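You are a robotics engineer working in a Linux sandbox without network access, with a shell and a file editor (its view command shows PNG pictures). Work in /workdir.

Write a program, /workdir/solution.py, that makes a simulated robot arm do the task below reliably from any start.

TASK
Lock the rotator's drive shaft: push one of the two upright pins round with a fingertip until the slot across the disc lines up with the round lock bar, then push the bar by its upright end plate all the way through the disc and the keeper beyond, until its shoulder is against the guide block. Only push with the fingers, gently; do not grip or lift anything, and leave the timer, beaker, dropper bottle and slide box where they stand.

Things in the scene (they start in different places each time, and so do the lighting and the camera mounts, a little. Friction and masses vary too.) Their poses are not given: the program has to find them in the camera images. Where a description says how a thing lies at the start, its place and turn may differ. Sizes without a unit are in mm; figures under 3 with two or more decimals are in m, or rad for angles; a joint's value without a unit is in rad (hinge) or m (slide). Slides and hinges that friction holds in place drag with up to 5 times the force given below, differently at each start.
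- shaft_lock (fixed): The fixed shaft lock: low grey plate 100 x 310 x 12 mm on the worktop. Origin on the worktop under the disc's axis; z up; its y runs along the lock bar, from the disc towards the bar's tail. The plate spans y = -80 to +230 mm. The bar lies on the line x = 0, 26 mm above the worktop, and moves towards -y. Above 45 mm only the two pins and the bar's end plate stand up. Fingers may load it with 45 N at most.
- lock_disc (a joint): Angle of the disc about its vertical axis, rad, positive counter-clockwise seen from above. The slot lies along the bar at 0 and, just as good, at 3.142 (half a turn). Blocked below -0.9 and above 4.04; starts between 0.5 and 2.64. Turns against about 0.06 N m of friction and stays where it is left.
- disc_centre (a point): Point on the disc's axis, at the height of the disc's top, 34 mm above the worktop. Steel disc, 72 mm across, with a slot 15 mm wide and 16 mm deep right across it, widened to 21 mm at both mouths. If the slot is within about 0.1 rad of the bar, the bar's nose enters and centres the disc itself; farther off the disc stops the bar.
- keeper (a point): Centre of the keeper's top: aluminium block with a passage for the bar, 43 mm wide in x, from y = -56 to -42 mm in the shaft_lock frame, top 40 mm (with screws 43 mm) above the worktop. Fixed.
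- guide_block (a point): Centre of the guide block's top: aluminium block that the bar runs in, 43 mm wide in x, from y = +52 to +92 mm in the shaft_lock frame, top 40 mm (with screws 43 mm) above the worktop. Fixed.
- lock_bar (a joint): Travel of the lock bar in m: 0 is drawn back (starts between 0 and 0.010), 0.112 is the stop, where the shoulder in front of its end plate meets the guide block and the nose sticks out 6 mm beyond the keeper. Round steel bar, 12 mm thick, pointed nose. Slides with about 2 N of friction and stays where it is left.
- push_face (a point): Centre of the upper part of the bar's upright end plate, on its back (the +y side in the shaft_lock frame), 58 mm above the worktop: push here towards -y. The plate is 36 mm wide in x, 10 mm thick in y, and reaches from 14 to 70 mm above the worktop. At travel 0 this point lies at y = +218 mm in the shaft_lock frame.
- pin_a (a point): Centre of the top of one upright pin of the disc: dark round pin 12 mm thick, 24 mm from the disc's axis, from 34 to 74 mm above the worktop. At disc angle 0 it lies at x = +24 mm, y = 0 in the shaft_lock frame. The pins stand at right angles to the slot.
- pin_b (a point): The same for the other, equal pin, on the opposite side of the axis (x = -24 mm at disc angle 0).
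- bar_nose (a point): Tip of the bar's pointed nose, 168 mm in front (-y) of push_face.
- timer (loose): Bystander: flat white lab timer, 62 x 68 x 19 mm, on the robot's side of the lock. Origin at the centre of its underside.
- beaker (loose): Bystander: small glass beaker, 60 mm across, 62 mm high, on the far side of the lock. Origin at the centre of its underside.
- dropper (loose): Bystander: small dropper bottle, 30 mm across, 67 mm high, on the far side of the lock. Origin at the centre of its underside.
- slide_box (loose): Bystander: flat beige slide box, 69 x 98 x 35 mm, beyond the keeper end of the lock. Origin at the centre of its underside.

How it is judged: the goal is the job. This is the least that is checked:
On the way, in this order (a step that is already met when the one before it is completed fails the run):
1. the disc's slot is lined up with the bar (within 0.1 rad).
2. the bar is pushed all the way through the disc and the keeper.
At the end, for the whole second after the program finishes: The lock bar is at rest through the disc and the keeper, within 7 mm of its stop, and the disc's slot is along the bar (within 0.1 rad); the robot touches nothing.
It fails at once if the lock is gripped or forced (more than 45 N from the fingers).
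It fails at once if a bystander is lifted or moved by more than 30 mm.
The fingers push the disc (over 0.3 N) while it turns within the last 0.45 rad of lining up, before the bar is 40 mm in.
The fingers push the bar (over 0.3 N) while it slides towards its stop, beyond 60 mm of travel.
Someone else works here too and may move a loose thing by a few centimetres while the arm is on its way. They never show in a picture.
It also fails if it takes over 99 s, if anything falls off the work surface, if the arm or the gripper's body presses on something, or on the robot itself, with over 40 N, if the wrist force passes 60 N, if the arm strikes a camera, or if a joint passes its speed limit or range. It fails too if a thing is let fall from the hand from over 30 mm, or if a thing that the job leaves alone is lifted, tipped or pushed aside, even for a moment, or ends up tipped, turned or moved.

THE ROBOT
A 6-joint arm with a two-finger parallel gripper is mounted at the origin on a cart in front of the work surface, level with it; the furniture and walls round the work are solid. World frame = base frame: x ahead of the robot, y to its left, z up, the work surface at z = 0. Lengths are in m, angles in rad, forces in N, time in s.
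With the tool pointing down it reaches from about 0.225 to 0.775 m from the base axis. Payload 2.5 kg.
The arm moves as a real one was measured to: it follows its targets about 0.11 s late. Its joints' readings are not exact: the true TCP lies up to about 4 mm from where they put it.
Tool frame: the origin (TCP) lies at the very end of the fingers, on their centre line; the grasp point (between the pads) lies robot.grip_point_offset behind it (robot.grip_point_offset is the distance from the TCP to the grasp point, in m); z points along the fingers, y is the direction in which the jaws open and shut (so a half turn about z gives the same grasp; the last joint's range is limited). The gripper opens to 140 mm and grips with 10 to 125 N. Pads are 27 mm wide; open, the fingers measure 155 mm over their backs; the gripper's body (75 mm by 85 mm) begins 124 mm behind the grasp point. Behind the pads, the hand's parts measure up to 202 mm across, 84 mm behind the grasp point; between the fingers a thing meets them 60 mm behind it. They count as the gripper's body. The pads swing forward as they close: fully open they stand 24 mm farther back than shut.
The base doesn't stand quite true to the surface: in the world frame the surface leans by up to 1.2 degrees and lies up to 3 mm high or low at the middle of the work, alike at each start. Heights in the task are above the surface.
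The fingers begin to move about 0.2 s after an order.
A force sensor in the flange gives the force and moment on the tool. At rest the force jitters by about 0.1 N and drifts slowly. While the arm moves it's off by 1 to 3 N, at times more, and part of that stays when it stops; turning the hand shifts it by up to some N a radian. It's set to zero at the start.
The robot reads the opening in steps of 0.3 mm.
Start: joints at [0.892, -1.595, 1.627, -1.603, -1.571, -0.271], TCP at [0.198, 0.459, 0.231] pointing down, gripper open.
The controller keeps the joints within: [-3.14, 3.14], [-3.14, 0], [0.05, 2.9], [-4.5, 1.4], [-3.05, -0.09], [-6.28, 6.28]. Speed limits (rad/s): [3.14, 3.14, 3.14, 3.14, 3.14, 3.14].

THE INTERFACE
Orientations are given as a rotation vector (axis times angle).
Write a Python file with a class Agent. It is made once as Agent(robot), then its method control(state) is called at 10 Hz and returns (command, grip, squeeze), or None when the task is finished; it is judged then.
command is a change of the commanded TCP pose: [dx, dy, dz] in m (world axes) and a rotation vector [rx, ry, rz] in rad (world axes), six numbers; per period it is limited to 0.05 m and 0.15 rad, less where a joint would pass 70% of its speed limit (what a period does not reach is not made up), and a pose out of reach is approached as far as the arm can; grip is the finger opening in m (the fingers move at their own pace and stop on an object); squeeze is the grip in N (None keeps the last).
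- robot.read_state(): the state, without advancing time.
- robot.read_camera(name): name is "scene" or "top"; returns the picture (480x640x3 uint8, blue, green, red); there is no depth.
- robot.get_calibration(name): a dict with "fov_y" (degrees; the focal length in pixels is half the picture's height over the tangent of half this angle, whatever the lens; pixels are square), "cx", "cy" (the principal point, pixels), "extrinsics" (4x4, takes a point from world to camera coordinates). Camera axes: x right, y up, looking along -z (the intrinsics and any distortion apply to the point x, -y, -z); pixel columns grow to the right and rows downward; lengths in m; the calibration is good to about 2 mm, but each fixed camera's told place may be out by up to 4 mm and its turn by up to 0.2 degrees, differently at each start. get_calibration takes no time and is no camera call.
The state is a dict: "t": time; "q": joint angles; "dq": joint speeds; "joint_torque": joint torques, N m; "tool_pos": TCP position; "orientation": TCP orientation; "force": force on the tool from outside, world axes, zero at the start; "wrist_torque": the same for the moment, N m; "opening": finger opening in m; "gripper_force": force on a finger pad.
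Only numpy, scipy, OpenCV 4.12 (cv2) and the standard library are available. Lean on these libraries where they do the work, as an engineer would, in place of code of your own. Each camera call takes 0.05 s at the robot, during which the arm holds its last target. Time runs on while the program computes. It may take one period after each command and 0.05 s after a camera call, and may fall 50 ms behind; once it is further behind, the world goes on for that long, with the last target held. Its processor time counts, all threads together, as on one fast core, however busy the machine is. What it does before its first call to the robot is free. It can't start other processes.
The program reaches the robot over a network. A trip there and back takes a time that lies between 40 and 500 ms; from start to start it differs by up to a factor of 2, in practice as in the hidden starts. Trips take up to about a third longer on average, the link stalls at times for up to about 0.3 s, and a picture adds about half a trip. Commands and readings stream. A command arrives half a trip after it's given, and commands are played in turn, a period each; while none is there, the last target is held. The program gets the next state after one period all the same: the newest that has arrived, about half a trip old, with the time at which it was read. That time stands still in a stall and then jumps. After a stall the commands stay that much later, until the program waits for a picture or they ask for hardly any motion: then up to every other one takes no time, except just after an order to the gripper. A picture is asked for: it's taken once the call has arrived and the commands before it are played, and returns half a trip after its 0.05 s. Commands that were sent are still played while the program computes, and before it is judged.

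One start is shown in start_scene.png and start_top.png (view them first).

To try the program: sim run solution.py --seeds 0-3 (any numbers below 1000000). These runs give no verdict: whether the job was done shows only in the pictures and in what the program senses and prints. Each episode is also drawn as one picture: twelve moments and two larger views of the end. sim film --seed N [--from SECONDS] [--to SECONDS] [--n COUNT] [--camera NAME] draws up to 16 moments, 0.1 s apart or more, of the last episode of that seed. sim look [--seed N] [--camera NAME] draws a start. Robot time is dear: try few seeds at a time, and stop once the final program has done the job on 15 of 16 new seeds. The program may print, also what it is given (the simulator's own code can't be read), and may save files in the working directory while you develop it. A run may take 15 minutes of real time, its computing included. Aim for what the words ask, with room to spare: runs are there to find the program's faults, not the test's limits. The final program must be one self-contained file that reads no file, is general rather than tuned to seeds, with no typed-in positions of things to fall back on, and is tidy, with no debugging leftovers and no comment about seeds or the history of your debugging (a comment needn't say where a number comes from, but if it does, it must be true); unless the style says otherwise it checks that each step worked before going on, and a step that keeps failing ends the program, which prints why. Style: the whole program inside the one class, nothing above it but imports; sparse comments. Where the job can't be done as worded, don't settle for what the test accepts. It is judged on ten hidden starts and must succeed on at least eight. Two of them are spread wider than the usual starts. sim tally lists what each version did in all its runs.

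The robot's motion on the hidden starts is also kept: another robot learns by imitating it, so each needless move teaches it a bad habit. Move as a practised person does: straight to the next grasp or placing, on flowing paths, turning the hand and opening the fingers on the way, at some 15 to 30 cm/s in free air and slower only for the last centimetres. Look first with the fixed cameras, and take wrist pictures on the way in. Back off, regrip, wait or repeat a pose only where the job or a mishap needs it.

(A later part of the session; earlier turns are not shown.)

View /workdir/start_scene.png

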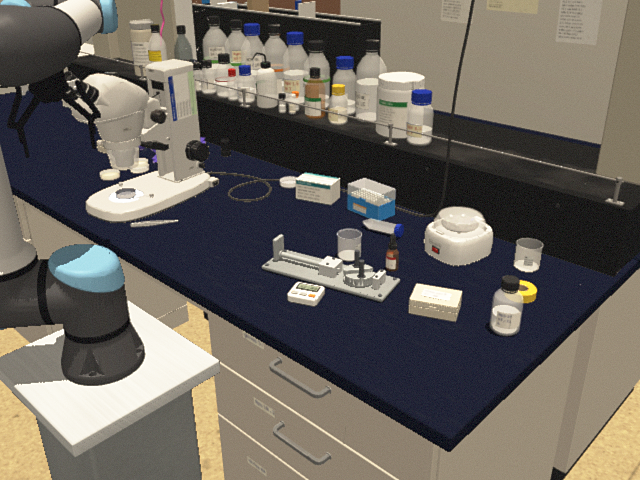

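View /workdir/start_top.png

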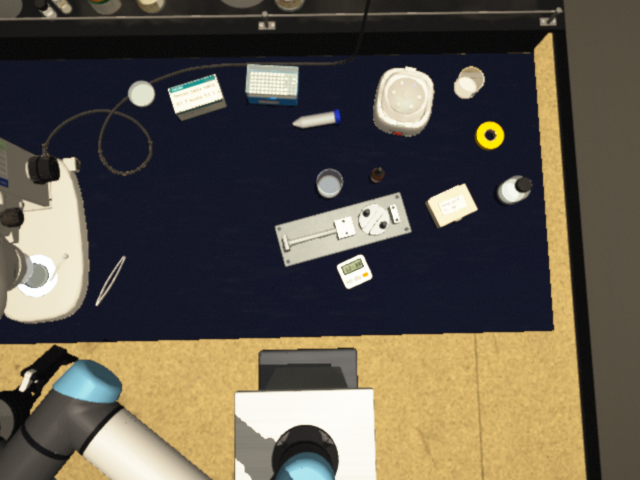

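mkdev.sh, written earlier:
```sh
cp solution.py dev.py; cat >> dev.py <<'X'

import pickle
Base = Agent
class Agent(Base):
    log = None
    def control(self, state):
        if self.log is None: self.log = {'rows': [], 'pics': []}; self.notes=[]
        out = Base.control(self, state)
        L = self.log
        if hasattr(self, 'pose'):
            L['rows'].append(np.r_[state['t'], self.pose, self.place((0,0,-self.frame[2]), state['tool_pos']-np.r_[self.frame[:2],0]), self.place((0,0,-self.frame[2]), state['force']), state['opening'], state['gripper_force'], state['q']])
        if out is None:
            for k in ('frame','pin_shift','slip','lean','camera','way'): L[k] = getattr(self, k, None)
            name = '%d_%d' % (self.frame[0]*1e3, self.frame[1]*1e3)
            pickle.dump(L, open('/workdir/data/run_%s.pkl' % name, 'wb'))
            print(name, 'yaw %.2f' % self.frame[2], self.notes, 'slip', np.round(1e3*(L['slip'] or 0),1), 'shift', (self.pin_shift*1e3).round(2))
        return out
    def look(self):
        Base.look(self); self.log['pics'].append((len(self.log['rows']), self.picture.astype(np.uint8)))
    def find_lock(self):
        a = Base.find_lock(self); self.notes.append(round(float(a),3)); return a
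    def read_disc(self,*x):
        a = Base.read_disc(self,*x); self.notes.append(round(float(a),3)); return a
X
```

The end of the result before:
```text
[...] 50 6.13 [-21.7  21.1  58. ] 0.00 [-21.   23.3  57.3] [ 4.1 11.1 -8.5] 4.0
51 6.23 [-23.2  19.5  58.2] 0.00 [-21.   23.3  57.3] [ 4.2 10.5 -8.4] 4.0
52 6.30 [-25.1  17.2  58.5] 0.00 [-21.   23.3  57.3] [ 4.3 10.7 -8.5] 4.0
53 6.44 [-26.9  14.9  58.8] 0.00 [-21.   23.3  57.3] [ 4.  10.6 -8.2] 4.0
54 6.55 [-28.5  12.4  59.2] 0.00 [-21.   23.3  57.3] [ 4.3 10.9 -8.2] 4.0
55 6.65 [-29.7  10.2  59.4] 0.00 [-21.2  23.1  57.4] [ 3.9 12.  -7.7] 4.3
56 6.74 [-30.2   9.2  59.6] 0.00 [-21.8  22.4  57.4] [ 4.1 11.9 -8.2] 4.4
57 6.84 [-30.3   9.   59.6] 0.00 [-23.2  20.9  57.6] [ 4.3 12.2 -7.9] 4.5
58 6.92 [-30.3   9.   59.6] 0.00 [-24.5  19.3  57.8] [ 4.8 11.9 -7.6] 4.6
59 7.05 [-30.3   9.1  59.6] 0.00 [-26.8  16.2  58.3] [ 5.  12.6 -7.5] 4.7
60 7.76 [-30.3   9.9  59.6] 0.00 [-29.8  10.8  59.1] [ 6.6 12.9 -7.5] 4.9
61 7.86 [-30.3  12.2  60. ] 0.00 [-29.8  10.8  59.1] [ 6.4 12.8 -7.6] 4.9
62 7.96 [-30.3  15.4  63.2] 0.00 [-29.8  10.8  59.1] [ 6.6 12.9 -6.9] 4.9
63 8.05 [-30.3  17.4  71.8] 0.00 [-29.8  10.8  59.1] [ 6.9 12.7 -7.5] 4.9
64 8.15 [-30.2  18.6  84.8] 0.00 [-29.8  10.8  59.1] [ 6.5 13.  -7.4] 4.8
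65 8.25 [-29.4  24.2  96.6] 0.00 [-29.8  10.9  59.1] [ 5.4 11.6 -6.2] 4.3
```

```bash
cd /workdir; cat solution.py; sim run solution.py --seeds 100-103
```

```text
import cv2
import numpy as np
from scipy.ndimage import map_coordinates
from scipy.optimize import least_squares
from scipy.spatial.transform import Rotation


class Agent:
    """Turns the disc by its near pin, then pushes the bar home, with the back of the shut fingers.

    A hand pose is (x, y, z, turn, lean) in the lock's frame. The hand leans towards the
    robot, in the plane of the pushing face, so that the top camera can watch the far pin.
    """

    PERIOD = 0.1
    PIN_ORBIT, PIN_RADIUS, COLLAR_RADIUS = 0.024, 0.006, 0.008
    FINGER, GIVE = 0.0075, 0.0003
    FACE_START, FACE_HOME = 0.218, 0.106
    PIN_Z, BAR_Z, CLEAR_Z = 0.059, 0.052, 0.105
    STANDOFF = 0.015
    DRIFT_OUT, DRIFT_UP = 0.0045, 0.003  # m per rad of the disc; keeps friction from jamming the pin inwards
    LAST_TURN, AIM, ALIGNED = 0.35, 0.035, 0.05
    PIN_CONTRAST = 1.2
    FAST, VERTICAL, BAR_SPEED, PIN_SPEED, CREEP = 0.27, 0.12, 0.07, 0.03, 0.008
    MAX_FORCE = 35.0

    class Failure(Exception):
        pass

    def __init__(self, robot):
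        self.robot = robot
        self.offset = 0.0  # along the bar, from the lock as seen to the lock as touched
        self.way = -1  # the direction of the present push, along the bar
        self.steps = self.job()

    def control(self, state):
        self.state = state
        try:
            return next(self.steps, None)
        except self.Failure as why:
            print("Stopped:", why)
            return None

    def job(self):
        angle = self.find_lock()
        self.take_up_hand(angle)
        for tries_left in (2, 1, 0):
            try:
                if abs(angle) > self.ALIGNED:
                    yield from self.align_disc(angle)
                yield from self.push_bar()
                break
            except self.Failure as why:
                yield from self.move(self.way_out() + [(self.behind_bar(0.15, self.CLEAR_Z), self.FAST)])
                if not tries_left:
                    raise
                print("Trying again:", why)
                self.look()
                contrast, angle = self.find_pins(self.frame)
                if contrast < self.PIN_CONTRAST:
                    raise self.Failure("the pins are not to be seen")
        yield from self.move(self.way_out())
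        print("Locked: the slot is lined up and the bar is against its stop.")

    # Seeing

    @staticmethod
    def place(frame, points):
        c, s = np.cos(frame[2]), np.sin(frame[2])
        return np.asarray(points) @ [[c, s, 0], [-s, c, 0], [0, 0, 1]] + [frame[0], frame[1], 0]

    def unplace(self, frame, point):
        return self.place((0, 0, -frame[2]), point - np.r_[frame[:2], 0])

    @staticmethod
    def grid(xs, ys, z):
        x, y = np.meshgrid(xs, ys, indexing="ij")
        return np.stack([x, y, np.full_like(x, z)], -1)

    def look(self):
        self.picture = cv2.cvtColor(self.robot.read_camera("top"), cv2.COLOR_BGR2GRAY).astype(np.float32)
        self.camera = self.robot.get_calibration("top")
        self.state = self.robot.read_state()

    def eye(self, frame):
        return self.unplace(frame, np.linalg.inv(self.camera["extrinsics"])[:3, 3])

    def brightness(self, points):
        to_camera = np.asarray(self.camera["extrinsics"])
        p = points @ to_camera[:3, :3].T + to_camera[:3, 3]
        focal = len(self.picture) / 2 / np.tan(np.radians(self.camera["fov_y"]) / 2)
        col = self.camera["cx"] - focal * p[..., 0] / p[..., 2]
        row = self.camera["cy"] + focal * p[..., 1] / p[..., 2]
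        return map_coordinates(self.picture, [row, col], order=1, mode="nearest")

    def match_plate(self):
        """Rough frame of the plate's middle: a bright rectangle with dark worktop round it."""
        step = 0.005
        xs, ys = np.arange(0.15, 0.9, step), np.arange(-0.55, 0.55, step)
        view = self.brightness(self.grid(xs, ys, 0.012))
        bright = (view > np.percentile(view, 25) + 45).astype(np.float32)
        span = np.arange(-36, 37) * step
        window = self.grid(span, span, 0.0)
        matches = []
        for yaw in np.arange(-np.pi / 2, np.pi / 2, 0.06):
            outside = (abs(self.place((0, 0, -yaw), window)[..., :2]) - [0.05, 0.155]).max(-1)
            plate, rim = outside < 0, (outside > 0) & (outside < 0.015)
            fit = cv2.filter2D(bright, -1, plate / plate.sum() - rim / rim.sum())
            _, score, _, (j, i) = cv2.minMaxLoc(fit)
            matches.append((score, xs[i], ys[j], yaw))
        score, *frame = max(matches)
        return score, frame

    def fit_edges(self, frame, reach):
        sides = [((s * 0.05, y, 0.012), (s, 0, 0)) for s in (-1, 1) for y in np.linspace(-0.145, 0.145, 60)]
        ends = [((x, s * 0.155, 0.012), (0, s, 0)) for s in (-1, 1) for x in np.linspace(-0.043, 0.043, 24)]
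        point, normal = np.array(sides + ends).transpose(1, 0, 2)
        across = np.linspace(-reach, reach, 41)
        profile = self.brightness(self.place(frame, point[:, None] + across[:, None] * normal[:, None]))
        drop = np.maximum(-np.diff(profile), 0) ** 2
        offset = drop @ (across[1:] + across[:-1]) / 2 / (drop.sum(1) + 1e-6)
        model = np.c_[normal[:, :2], np.cross(point, normal)[:, 2], abs(normal[:, :2])]
        fit = least_squares(lambda v: model @ v - offset * 1e3, np.zeros(5), loss="cauchy", f_scale=0.7)
        dx, dy, turn = fit.x[:3] / 1e3
        return np.r_[self.place(frame, [dx, dy, 0])[:2], frame[2] + turn]

    def pin_contrast(self, frame, angles):
        """How sharply a dark pin's outline shows at each of these angles round the disc's axis."""
        around = np.linspace(0, 2 * np.pi, 32, endpoint=False)
        ring = np.c_[np.cos(around), np.sin(around), np.zeros_like(around)]
        foot = self.PIN_ORBIT * np.c_[np.cos(angles), np.sin(angles), np.zeros_like(angles)] + [0, 0, 0.036]
        eye = self.eye(frame)
        parallax = (foot - eye) * [1, 1, 0] * (0.074 - 0.036) / (eye[2] - 0.074)
        # The outline is that of the collar at the pin's foot, except where the pin's top overhangs it.
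        overhang = parallax @ ring.T + self.PIN_RADIUS > self.COLLAR_RADIUS
        outline = foot[:, None] + np.where(overhang[..., None], parallax[:, None] + self.PIN_RADIUS * ring,
                                           self.COLLAR_RADIUS * ring)
        inner, outer = (self.brightness(self.place(frame, outline + d * ring)) for d in (-0.002, 0.002))
        return (np.sqrt(outer) - np.sqrt(inner)).mean(1)

    def find_pins(self, frame):
        """Contrast of the pair of pins, and the disc's angle from the nearer lined-up position."""
        angles = np.arange(-np.pi / 2, np.pi / 2, 0.01)
        far, near = self.pin_contrast(frame, angles), self.pin_contrast(frame, angles + np.pi)
        best = (far + near).argmax()
        return min(far[best], near[best]), angles[best]

    def find_lock(self):
        """Sets the lock's frame and returns the disc's angle."""
        for _ in range(3):
            self.look()
            score, middle = self.match_plate()
            for reach in (0.012, 0.006, 0.005):
                middle = self.fit_edges(middle, reach)
            self.frame = np.r_[self.place(middle, [0, -0.075, 0])[:2], middle[2]]
            contrast, angle = self.find_pins(self.frame)
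            if score > 0.6 and contrast > self.PIN_CONTRAST:
                return angle
        raise self.Failure("the lock and its pins are not to be seen")

    def read_far_pin(self):
        self.look()
        angles = np.arange(-1.0, 1.0, 0.004)
        contrast = self.pin_contrast(self.frame, angles)
        if contrast.max() < self.PIN_CONTRAST:
            raise self.Failure("the far pin is not where the push should have brought it")
        return angles[contrast.argmax()]

    # Moving

    def take_up_hand(self, angle):
        self.position = np.array(self.state["tool_pos"])
        self.rotation = Rotation.from_rotvec(self.state["orientation"])
        jaws = self.place((0, 0, -self.frame[2]), self.rotation.apply([0, 1, 0]))
        turn = np.arctan2(-jaws[0], jaws[1])
        half_turns = np.round((turn - self.face_turn(angle)) / np.pi)
        self.upright = Rotation.from_euler("yz", [np.pi, half_turns * np.pi])
        self.pose = np.r_[self.tip(), turn - half_turns * np.pi, 0]
        eye = self.eye(self.frame)
        self.lean = np.arctan2(-eye[0], eye[2]) + 0.17

    def tip(self):
        return self.unplace(self.frame, self.state["tool_pos"])

    def command(self, pose):
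        position = self.place(self.frame, pose[:3])
        rotation = Rotation.from_euler("yz", [-pose[4], pose[3] + self.frame[2]]) * self.upright
        change = np.r_[position - self.position, (rotation * self.rotation.inv()).as_rotvec()]
        self.pose, self.position, self.rotation = np.array(pose), position, rotation
        return change, 0.0, 25.0

    def move(self, legs, blend=0.5):
        """Runs through (pose, speed) legs with blended corners and a soft start and stop."""
        poses = np.array([self.pose] + [pose for pose, _ in legs])
        change = np.diff(poses, axis=0)
        spans = np.maximum(np.linalg.norm(change[:, :3], axis=1) / [speed for _, speed in legs],
                           np.linalg.norm(change[:, 3:], axis=1) / 0.9)
        knots = np.r_[0, np.cumsum(spans)]
        lags = np.linspace(0, blend, 21)
        weights = np.hanning(21) / np.hanning(21).sum()
        for t in np.arange(self.PERIOD, knots[-1] + blend + self.PERIOD, self.PERIOD):
            yield self.command([np.interp(t - lags, knots, axis) @ weights for axis in poses.T])

    def guarded(self, commands):
        for command in commands:
            yield command
            if np.linalg.norm(self.state["force"]) > self.MAX_FORCE:
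                raise self.Failure("the fingers met too much resistance")

    def way_out(self):
        """Legs that take the fingers back off what they pushed, then up over the lock."""
        if self.pose[2] > self.CLEAR_Z - 0.01:
            return [(self.pose, self.FAST)]
        back = self.pose + np.r_[self.place((0, 0, self.pose[3]), [0, -self.way * 0.009, 0]), 0, 0]
        return [(back, 0.05), (np.r_[back[:2], self.CLEAR_Z, back[3:]], 0.15)]

    # The job

    def face_turn(self, angle):
        """The face follows the pin round, but is square to the bar for the last of the turn."""
        return 1.15 * np.sign(angle) * max(abs(angle) - self.LAST_TURN, 0)

    def behind_pin(self, angle, gap=0.0, z=PIN_Z):
        """Hand pose behind the near pin, which is to be pushed towards self.way * y."""
        turn = self.face_turn(angle)
        pin = [-self.PIN_ORBIT * np.cos(angle), -self.PIN_ORBIT * np.sin(angle) + self.offset]
        back = self.PIN_RADIUS + self.FINGER + gap
        inwards = 0.008 * np.tan(self.lean) + self.DRIFT_OUT * (abs(angle) - 0.45) + 0.3 * gap
        tip = self.place((*pin, turn), [inwards, -self.way * back, z - self.DRIFT_UP * abs(angle)])
        return np.r_[tip, turn, self.lean]

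    def rolled_on(self, angle, goal):
        """Hand pose once the face, held square, has rolled the pin on from one disc angle to another."""
        turned = abs(angle - goal)
        outwards = self.PIN_ORBIT * (np.cos(goal) - np.cos(angle)) + (self.PIN_RADIUS + self.DRIFT_OUT) * turned
        onwards = self.PIN_ORBIT * (np.sin(angle) - np.sin(goal)) + self.way * self.GIVE
        return self.pose + [-outwards, onwards, self.DRIFT_UP * turned, 0, 0]

    def behind_bar(self, face_y, z=BAR_Z):
        return np.array([0, face_y + self.FINGER + self.offset, z, 0, self.lean])

    def align_disc(self, angle):
        """Pushes the pin most of the way, then by what the camera shows to be left."""
        self.way = np.sign(angle)
        arc = np.linspace(angle, np.clip(angle, -self.LAST_TURN, self.LAST_TURN), 12)
        legs = [(self.behind_pin(angle, self.STANDOFF, self.CLEAR_Z + 0.015), self.FAST),
                (self.behind_pin(angle, self.STANDOFF), self.VERTICAL)]
        yield from self.guarded(self.move(legs + [(self.behind_pin(a), self.PIN_SPEED) for a in arc]))
        angle = self.read_far_pin()
        for _ in range(4):
            if self.way * angle < self.AIM:
                break
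            legs = [(self.rolled_on(angle, goal), self.PIN_SPEED) for goal in np.linspace(angle, 0, 5)[1:]]
            yield from self.guarded(self.move(legs, blend=0.4))
            angle = self.read_far_pin()
        if self.way * angle > self.ALIGNED:
            raise self.Failure("the disc does not follow the finger")
        self.offset += self.tip()[1] - self.behind_pin(angle)[1]
        if abs(angle) > self.ALIGNED:
            raise self.Failure("the disc went past the lined-up position")

    def push_bar(self):
        """Pushes the bar to where its stop should be, then presses on until the stop is felt."""
        start, home = self.FACE_START + self.STANDOFF, self.behind_bar(self.FACE_HOME)
        legs = self.way_out() + [(self.behind_bar(start, self.CLEAR_Z), self.FAST),
                                 (self.behind_bar(start), self.VERTICAL),
                                 (self.behind_bar(self.FACE_HOME + 0.006), self.BAR_SPEED),
                                 (home, 0.02)]
        self.way = -1
        sliding = []
        for command in self.guarded(self.move(legs)):
            _, y, z = self.tip()
            if 0.01 < y - home[1] < 0.09 and z < self.BAR_Z + 0.005:
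                sliding.append(self.state["gripper_force"])
            yield command
        drag = np.median(sliding) if sliding else self.state["gripper_force"]
        # The arm is stiff and the readings are late: leading them only a little bounds the force on the stop.
        lead = min(0.0015 + 0.0003 * drag, 0.0035)
        for _ in range(50):
            y = self.tip()[1]
            if abs(y - home[1]) < 0.005 and self.state["gripper_force"] > drag + 1.2:
                return
            room = self.pose[1] - max(y - lead, home[1] - 0.008)
            yield self.command(self.pose - [0, np.clip(room, 0, self.CREEP * self.PERIOD), 0, 0, 0])
        raise self.Failure("the bar's stop was not felt where it should be")
seed 100: ran (14.95 s, 0.12 s of it while the program computed)
  peaks (forces smoothed over 0.04 s; joint_speed as a share of its limit): {'wrist_N': 12.29, 'joint_speed': 0.27}
  printed:
    Locked: the slot is lined up and the bar is against its stop.
seed 101: ran (18.81 s, 0.12 s of it while the program computed)
  peaks (forces smoothed over 0.04 s; joint_speed as a share of its limit): {'wrist_N': 14.96, 'joint_speed': 0.3}
  printed:
    Locked: the slot is lined up and the bar is against its stop.
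seed 102: ran (16.67 s, 0.12 s of it while the program computed)
  peaks (forces smoothed over 0.04 s; joint_speed as a share of its limit): {'wrist_N': 16.62, 'joint_speed': 0.35}
  printed:
    Locked: the slot is lined up and the bar is against its stop.
seed 103: ran (17.75 s, 0.12 s of it while the program computed)
  peaks (forces smoothed over 0.04 s; joint_speed as a share of its limit): {'wrist_N': 9.16, 'joint_speed': 0.38}
  printed:
    Locked: the slot is lined up and the bar is against its stop.
seed 100 drawn, picture: /workdir/pics/film_28_100.png
seed 101 drawn, picture: /workdir/pics/film_28_101.png
seed 102 drawn, picture: /workdir/pics/film_28_102.png
seed 103 drawn, picture: /workdir/pics/film_28_103.png
4 run
```

```bash
cd /workdir; sim run solution.py --seeds 104-109 | grep -v drawn; sim run solution.py --seeds 110-115 | grep -v drawn; python3 - <<'E'
import cv2,glob,numpy as np
ims=[]
for s in range(100,116):
    im=cv2.imread(glob.glob(f'pics/film_*_{s}.png')[0]); c=im[675+130:675+310,170:430]
    c=cv2.resize(cv2.convertScaleAbs(c,alpha=1.4),None,fx=1.9,fy=1.9,interpolation=cv2.INTER_CUBIC); cv2.putText(c,str(s),(5,20),0,.7,(0,255,255),2); ims.append(c)
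cv2.imwrite('z.png',np.vstack([np.hstack(ims[i:i+4]) for i in range(0,16,4)]))
E
```

View /workdir/z.png

```text
seed 104: ran (17.42 s, 0.12 s of it while the program computed)
  peaks (forces smoothed over 0.04 s; joint_speed as a share of its limit): {'wrist_N': 16.51, 'joint_speed': 0.34}
  printed:
    Locked: the slot is lined up and the bar is against its stop.
seed 105: ran (16.85 s, 0.12 s of it while the program computed)
  peaks (forces smoothed over 0.04 s; joint_speed as a share of its limit): {'wrist_N': 18.04, 'joint_speed': 0.34}
  printed:
    Locked: the slot is lined up and the bar is against its stop.
seed 106: ran (15.27 s, 0.12 s of it while the program computed)
  peaks (forces smoothed over 0.04 s; joint_speed as a share of its limit): {'wrist_N': 18.1, 'joint_speed': 0.32}
  printed:
    Locked: the slot is lined up and the bar is against its stop.
seed 107: ran (17.98 s, 0.12 s of it while the program computed)
  peaks (forces smoothed over 0.04 s; joint_speed as a share of its limit): {'wrist_N': 11.24, 'joint_speed': 0.32}
  printed:
    Locked: the slot is lined up and the bar is against its stop.
seed 108: ran (15.55 s, 0.12 s of it while the program computed)
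  peaks (forces smoothed over 0.04 s; joint_speed as a share of its limit): {'wrist_N': 12.07, 'joint_speed': 0.33}
  printed:
    Locked: the slot is lined up and the bar is against its stop.
seed 109: ran (16.26 s, 0.12 s of it while the program computed)
  peaks (forces smoothed over 0.04 s; joint_speed as a share of its limit): {'wrist_N': 15.82, 'joint_speed': 0.36}
  printed:
    Locked: the slot is lined up and the bar is against its stop.
6 run
seed 110: ran (16.55 s, 0.12 s of it while the program computed)
  peaks (forces smoothed over 0.04 s; joint_speed as a share of its limit): {'wrist_N': 13.94, 'joint_speed': 0.32}
  printed:
    Locked: the slot is lined up and the bar is against its stop.
seed 111: ran (17.98 s, 0.12 s of it while the program computed)
  peaks (forces smoothed over 0.04 s; joint_speed as a share of its limit): {'wrist_N': 20.3, 'joint_speed': 0.35}
  printed:
    Locked: the slot is lined up and the bar is against its stop.
seed 112: ran (15.0 s, 0.12 s of it while the program computed)
  peaks (forces smoothed over 0.04 s; joint_speed as a share of its limit): {'wrist_N': 25.2, 'joint_speed': 0.32}
  printed:
    Locked: the slot is lined up and the bar is against its stop.
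seed 113: ran (18.11 s, 0.12 s of it while the program computed)
  peaks (forces smoothed over 0.04 s; joint_speed as a share of its limit): {'wrist_N': 10.19, 'joint_speed': 0.33}
  printed:
    Locked: the slot is lined up and the bar is against its stop.
seed 114: ran (16.0 s, 0.12 s of it while the program computed)
  peaks (forces smoothed over 0.04 s; joint_speed as a share of its limit): {'wrist_N': 14.56, 'joint_speed': 0.35}
  printed:
    Locked: the slot is lined up and the bar is against its stop.
seed 115: ran (15.64 s, 0.12 s of it while the program computed)
  peaks (forces smoothed over 0.04 s; joint_speed as a share of its limit): {'wrist_N': 14.57, 'joint_speed': 0.23}
  printed:
    Locked: the slot is lined up and the bar is against its stop.
6 run
```

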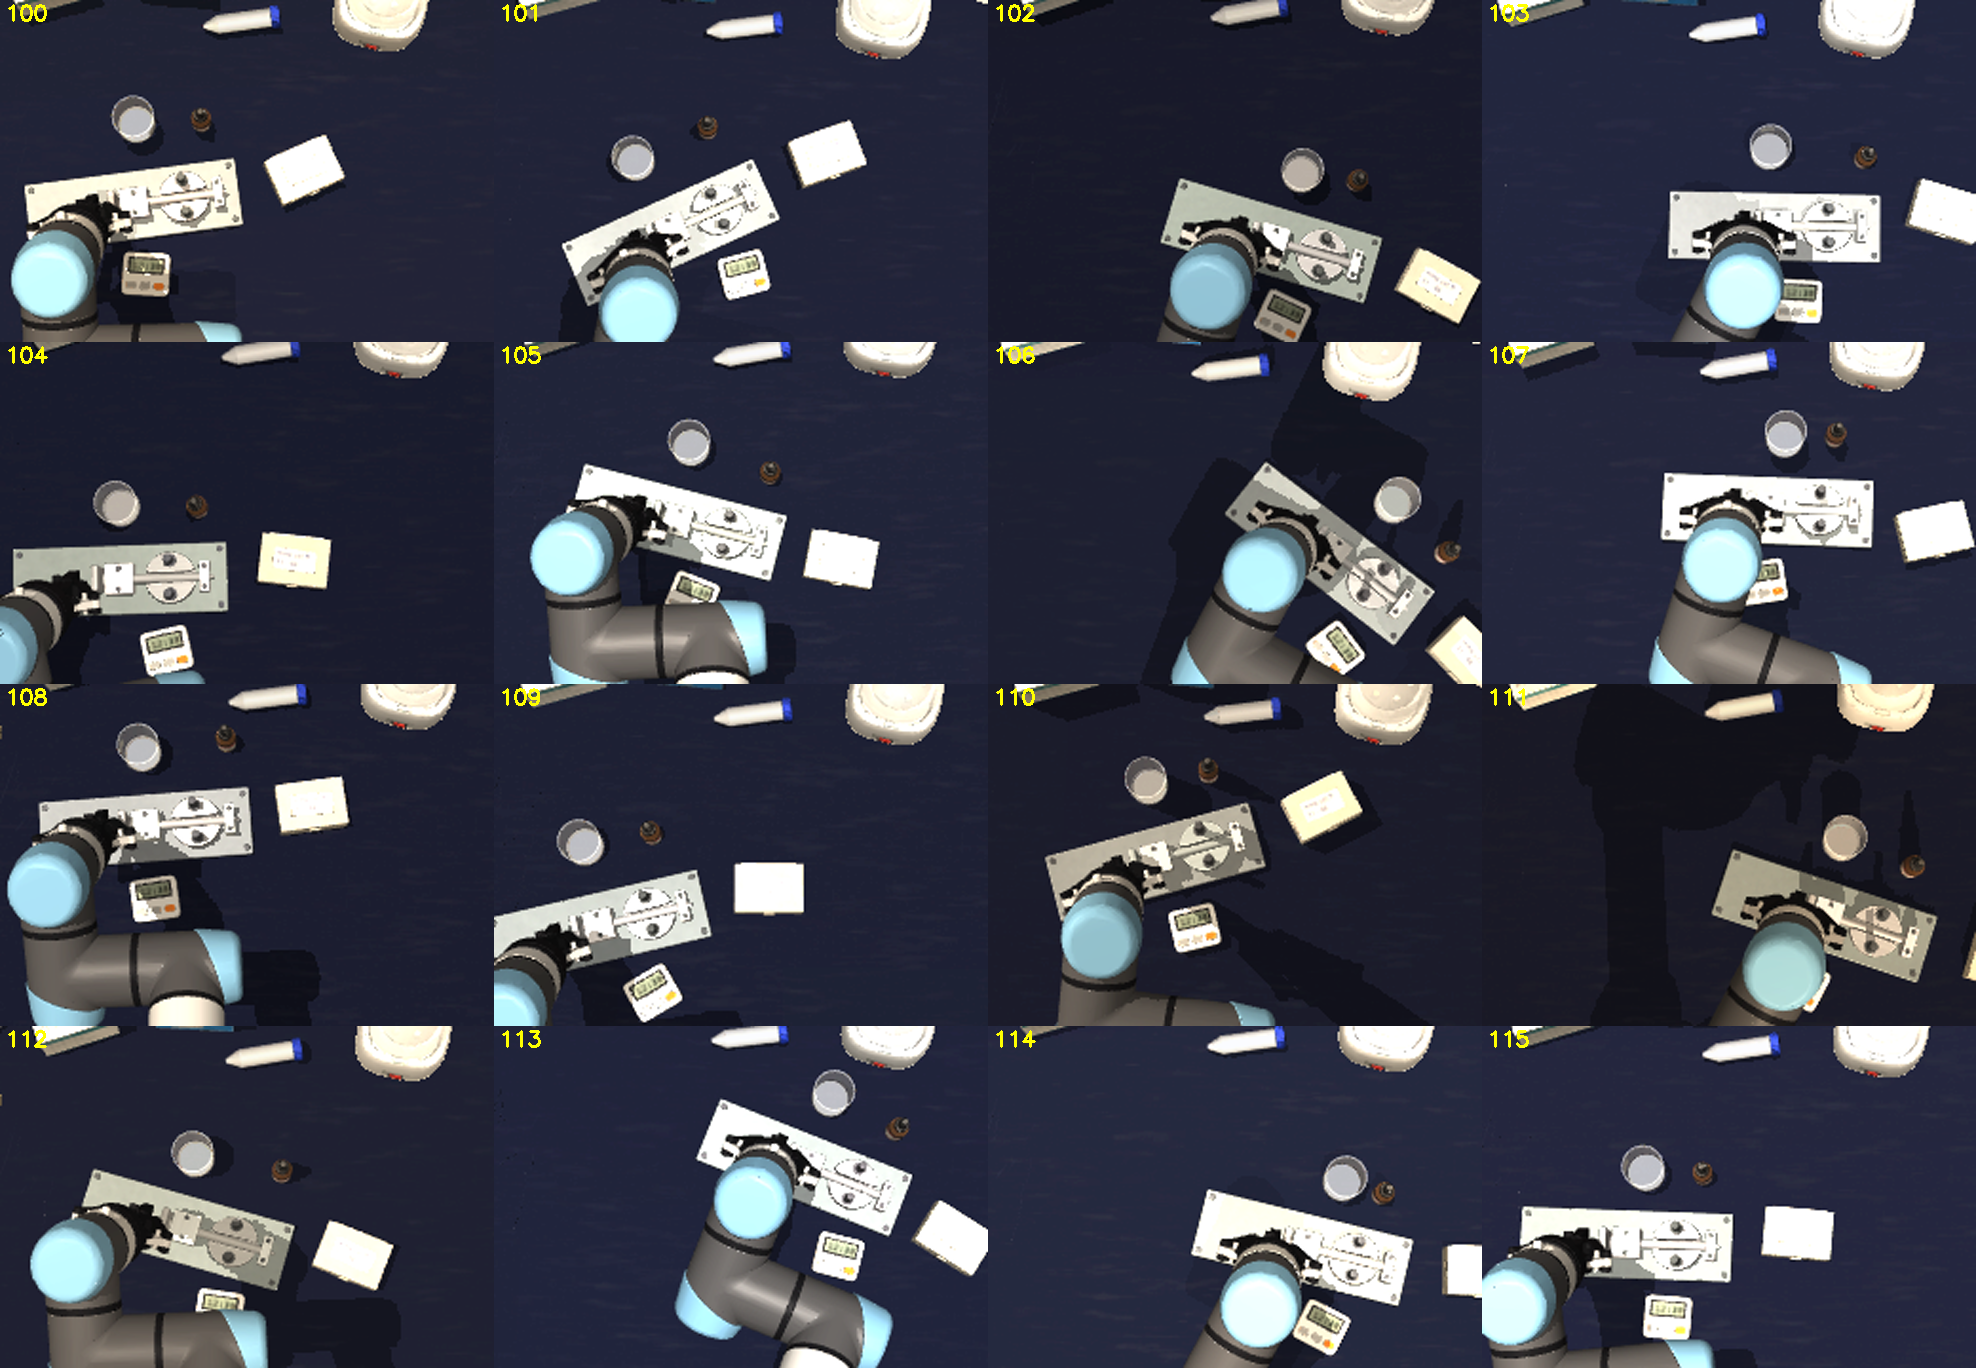

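```bash
cd /workdir; sim film --seed 106 --from 2 --to 15 --n 16 --camera scene | tee /tmp/o; cp $(grep -o '/workdir/pics/[^ ]*png' /tmp/o | tail -1) /tmp/f.png; sim tally; mkdir -p dev_files; mv cap.py dev.py fault.py m.py off.py per.py pin?.py show.py st.py mkdev.sh z*.png data old dev_files; ls
```

View /tmp/f.png

```text
picture: /workdir/pics/part_0_106.png
version 1, cap.py: 8 runs, on seeds 0-7; peak wrist force 0 N, highest fall 0 mm, largest shift of a thing to be left alone 0 mm
version 2, dev.py: 2 runs, on seeds 0-1; peak wrist force 29 N, highest fall 0 mm, largest shift of a thing to be left alone 0 mm
version 3, dev.py: 4 runs, on seeds 2-5; peak wrist force 23 N, highest fall 0 mm, largest shift of a thing to be left alone 0 mm
version 4, fault.py: 1 runs, on seeds 8; peak wrist force 20 N, highest fall 0 mm, largest shift of a thing to be left alone 0 mm
version 5, dev.py: 4 runs, on seeds 9-12; peak wrist force 31 N, highest fall 0 mm, largest shift of a thing to be left alone 0 mm
version 6, dev.py: 5 runs, on seeds 2,9,12-14; peak wrist force 25 N, highest fall 0 mm, largest shift of a thing to be left alone 0 mm
version 7, solution.py as it stands: 16 runs, on seeds 100-115; peak wrist force 25 N, highest fall 0 mm, largest shift of a thing to be left alone 0 mm
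dev_files
pics
solution.py
start_scene.png
start_top.png
```

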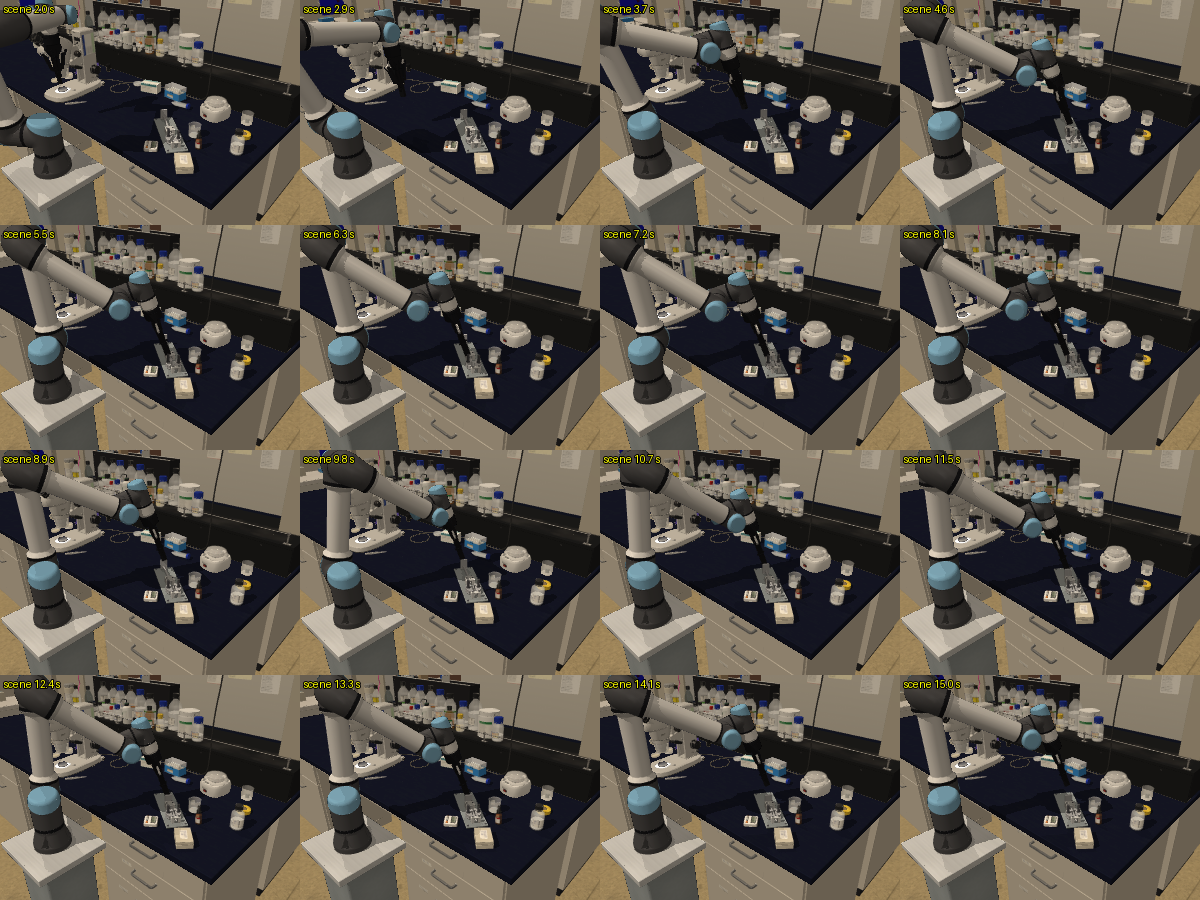

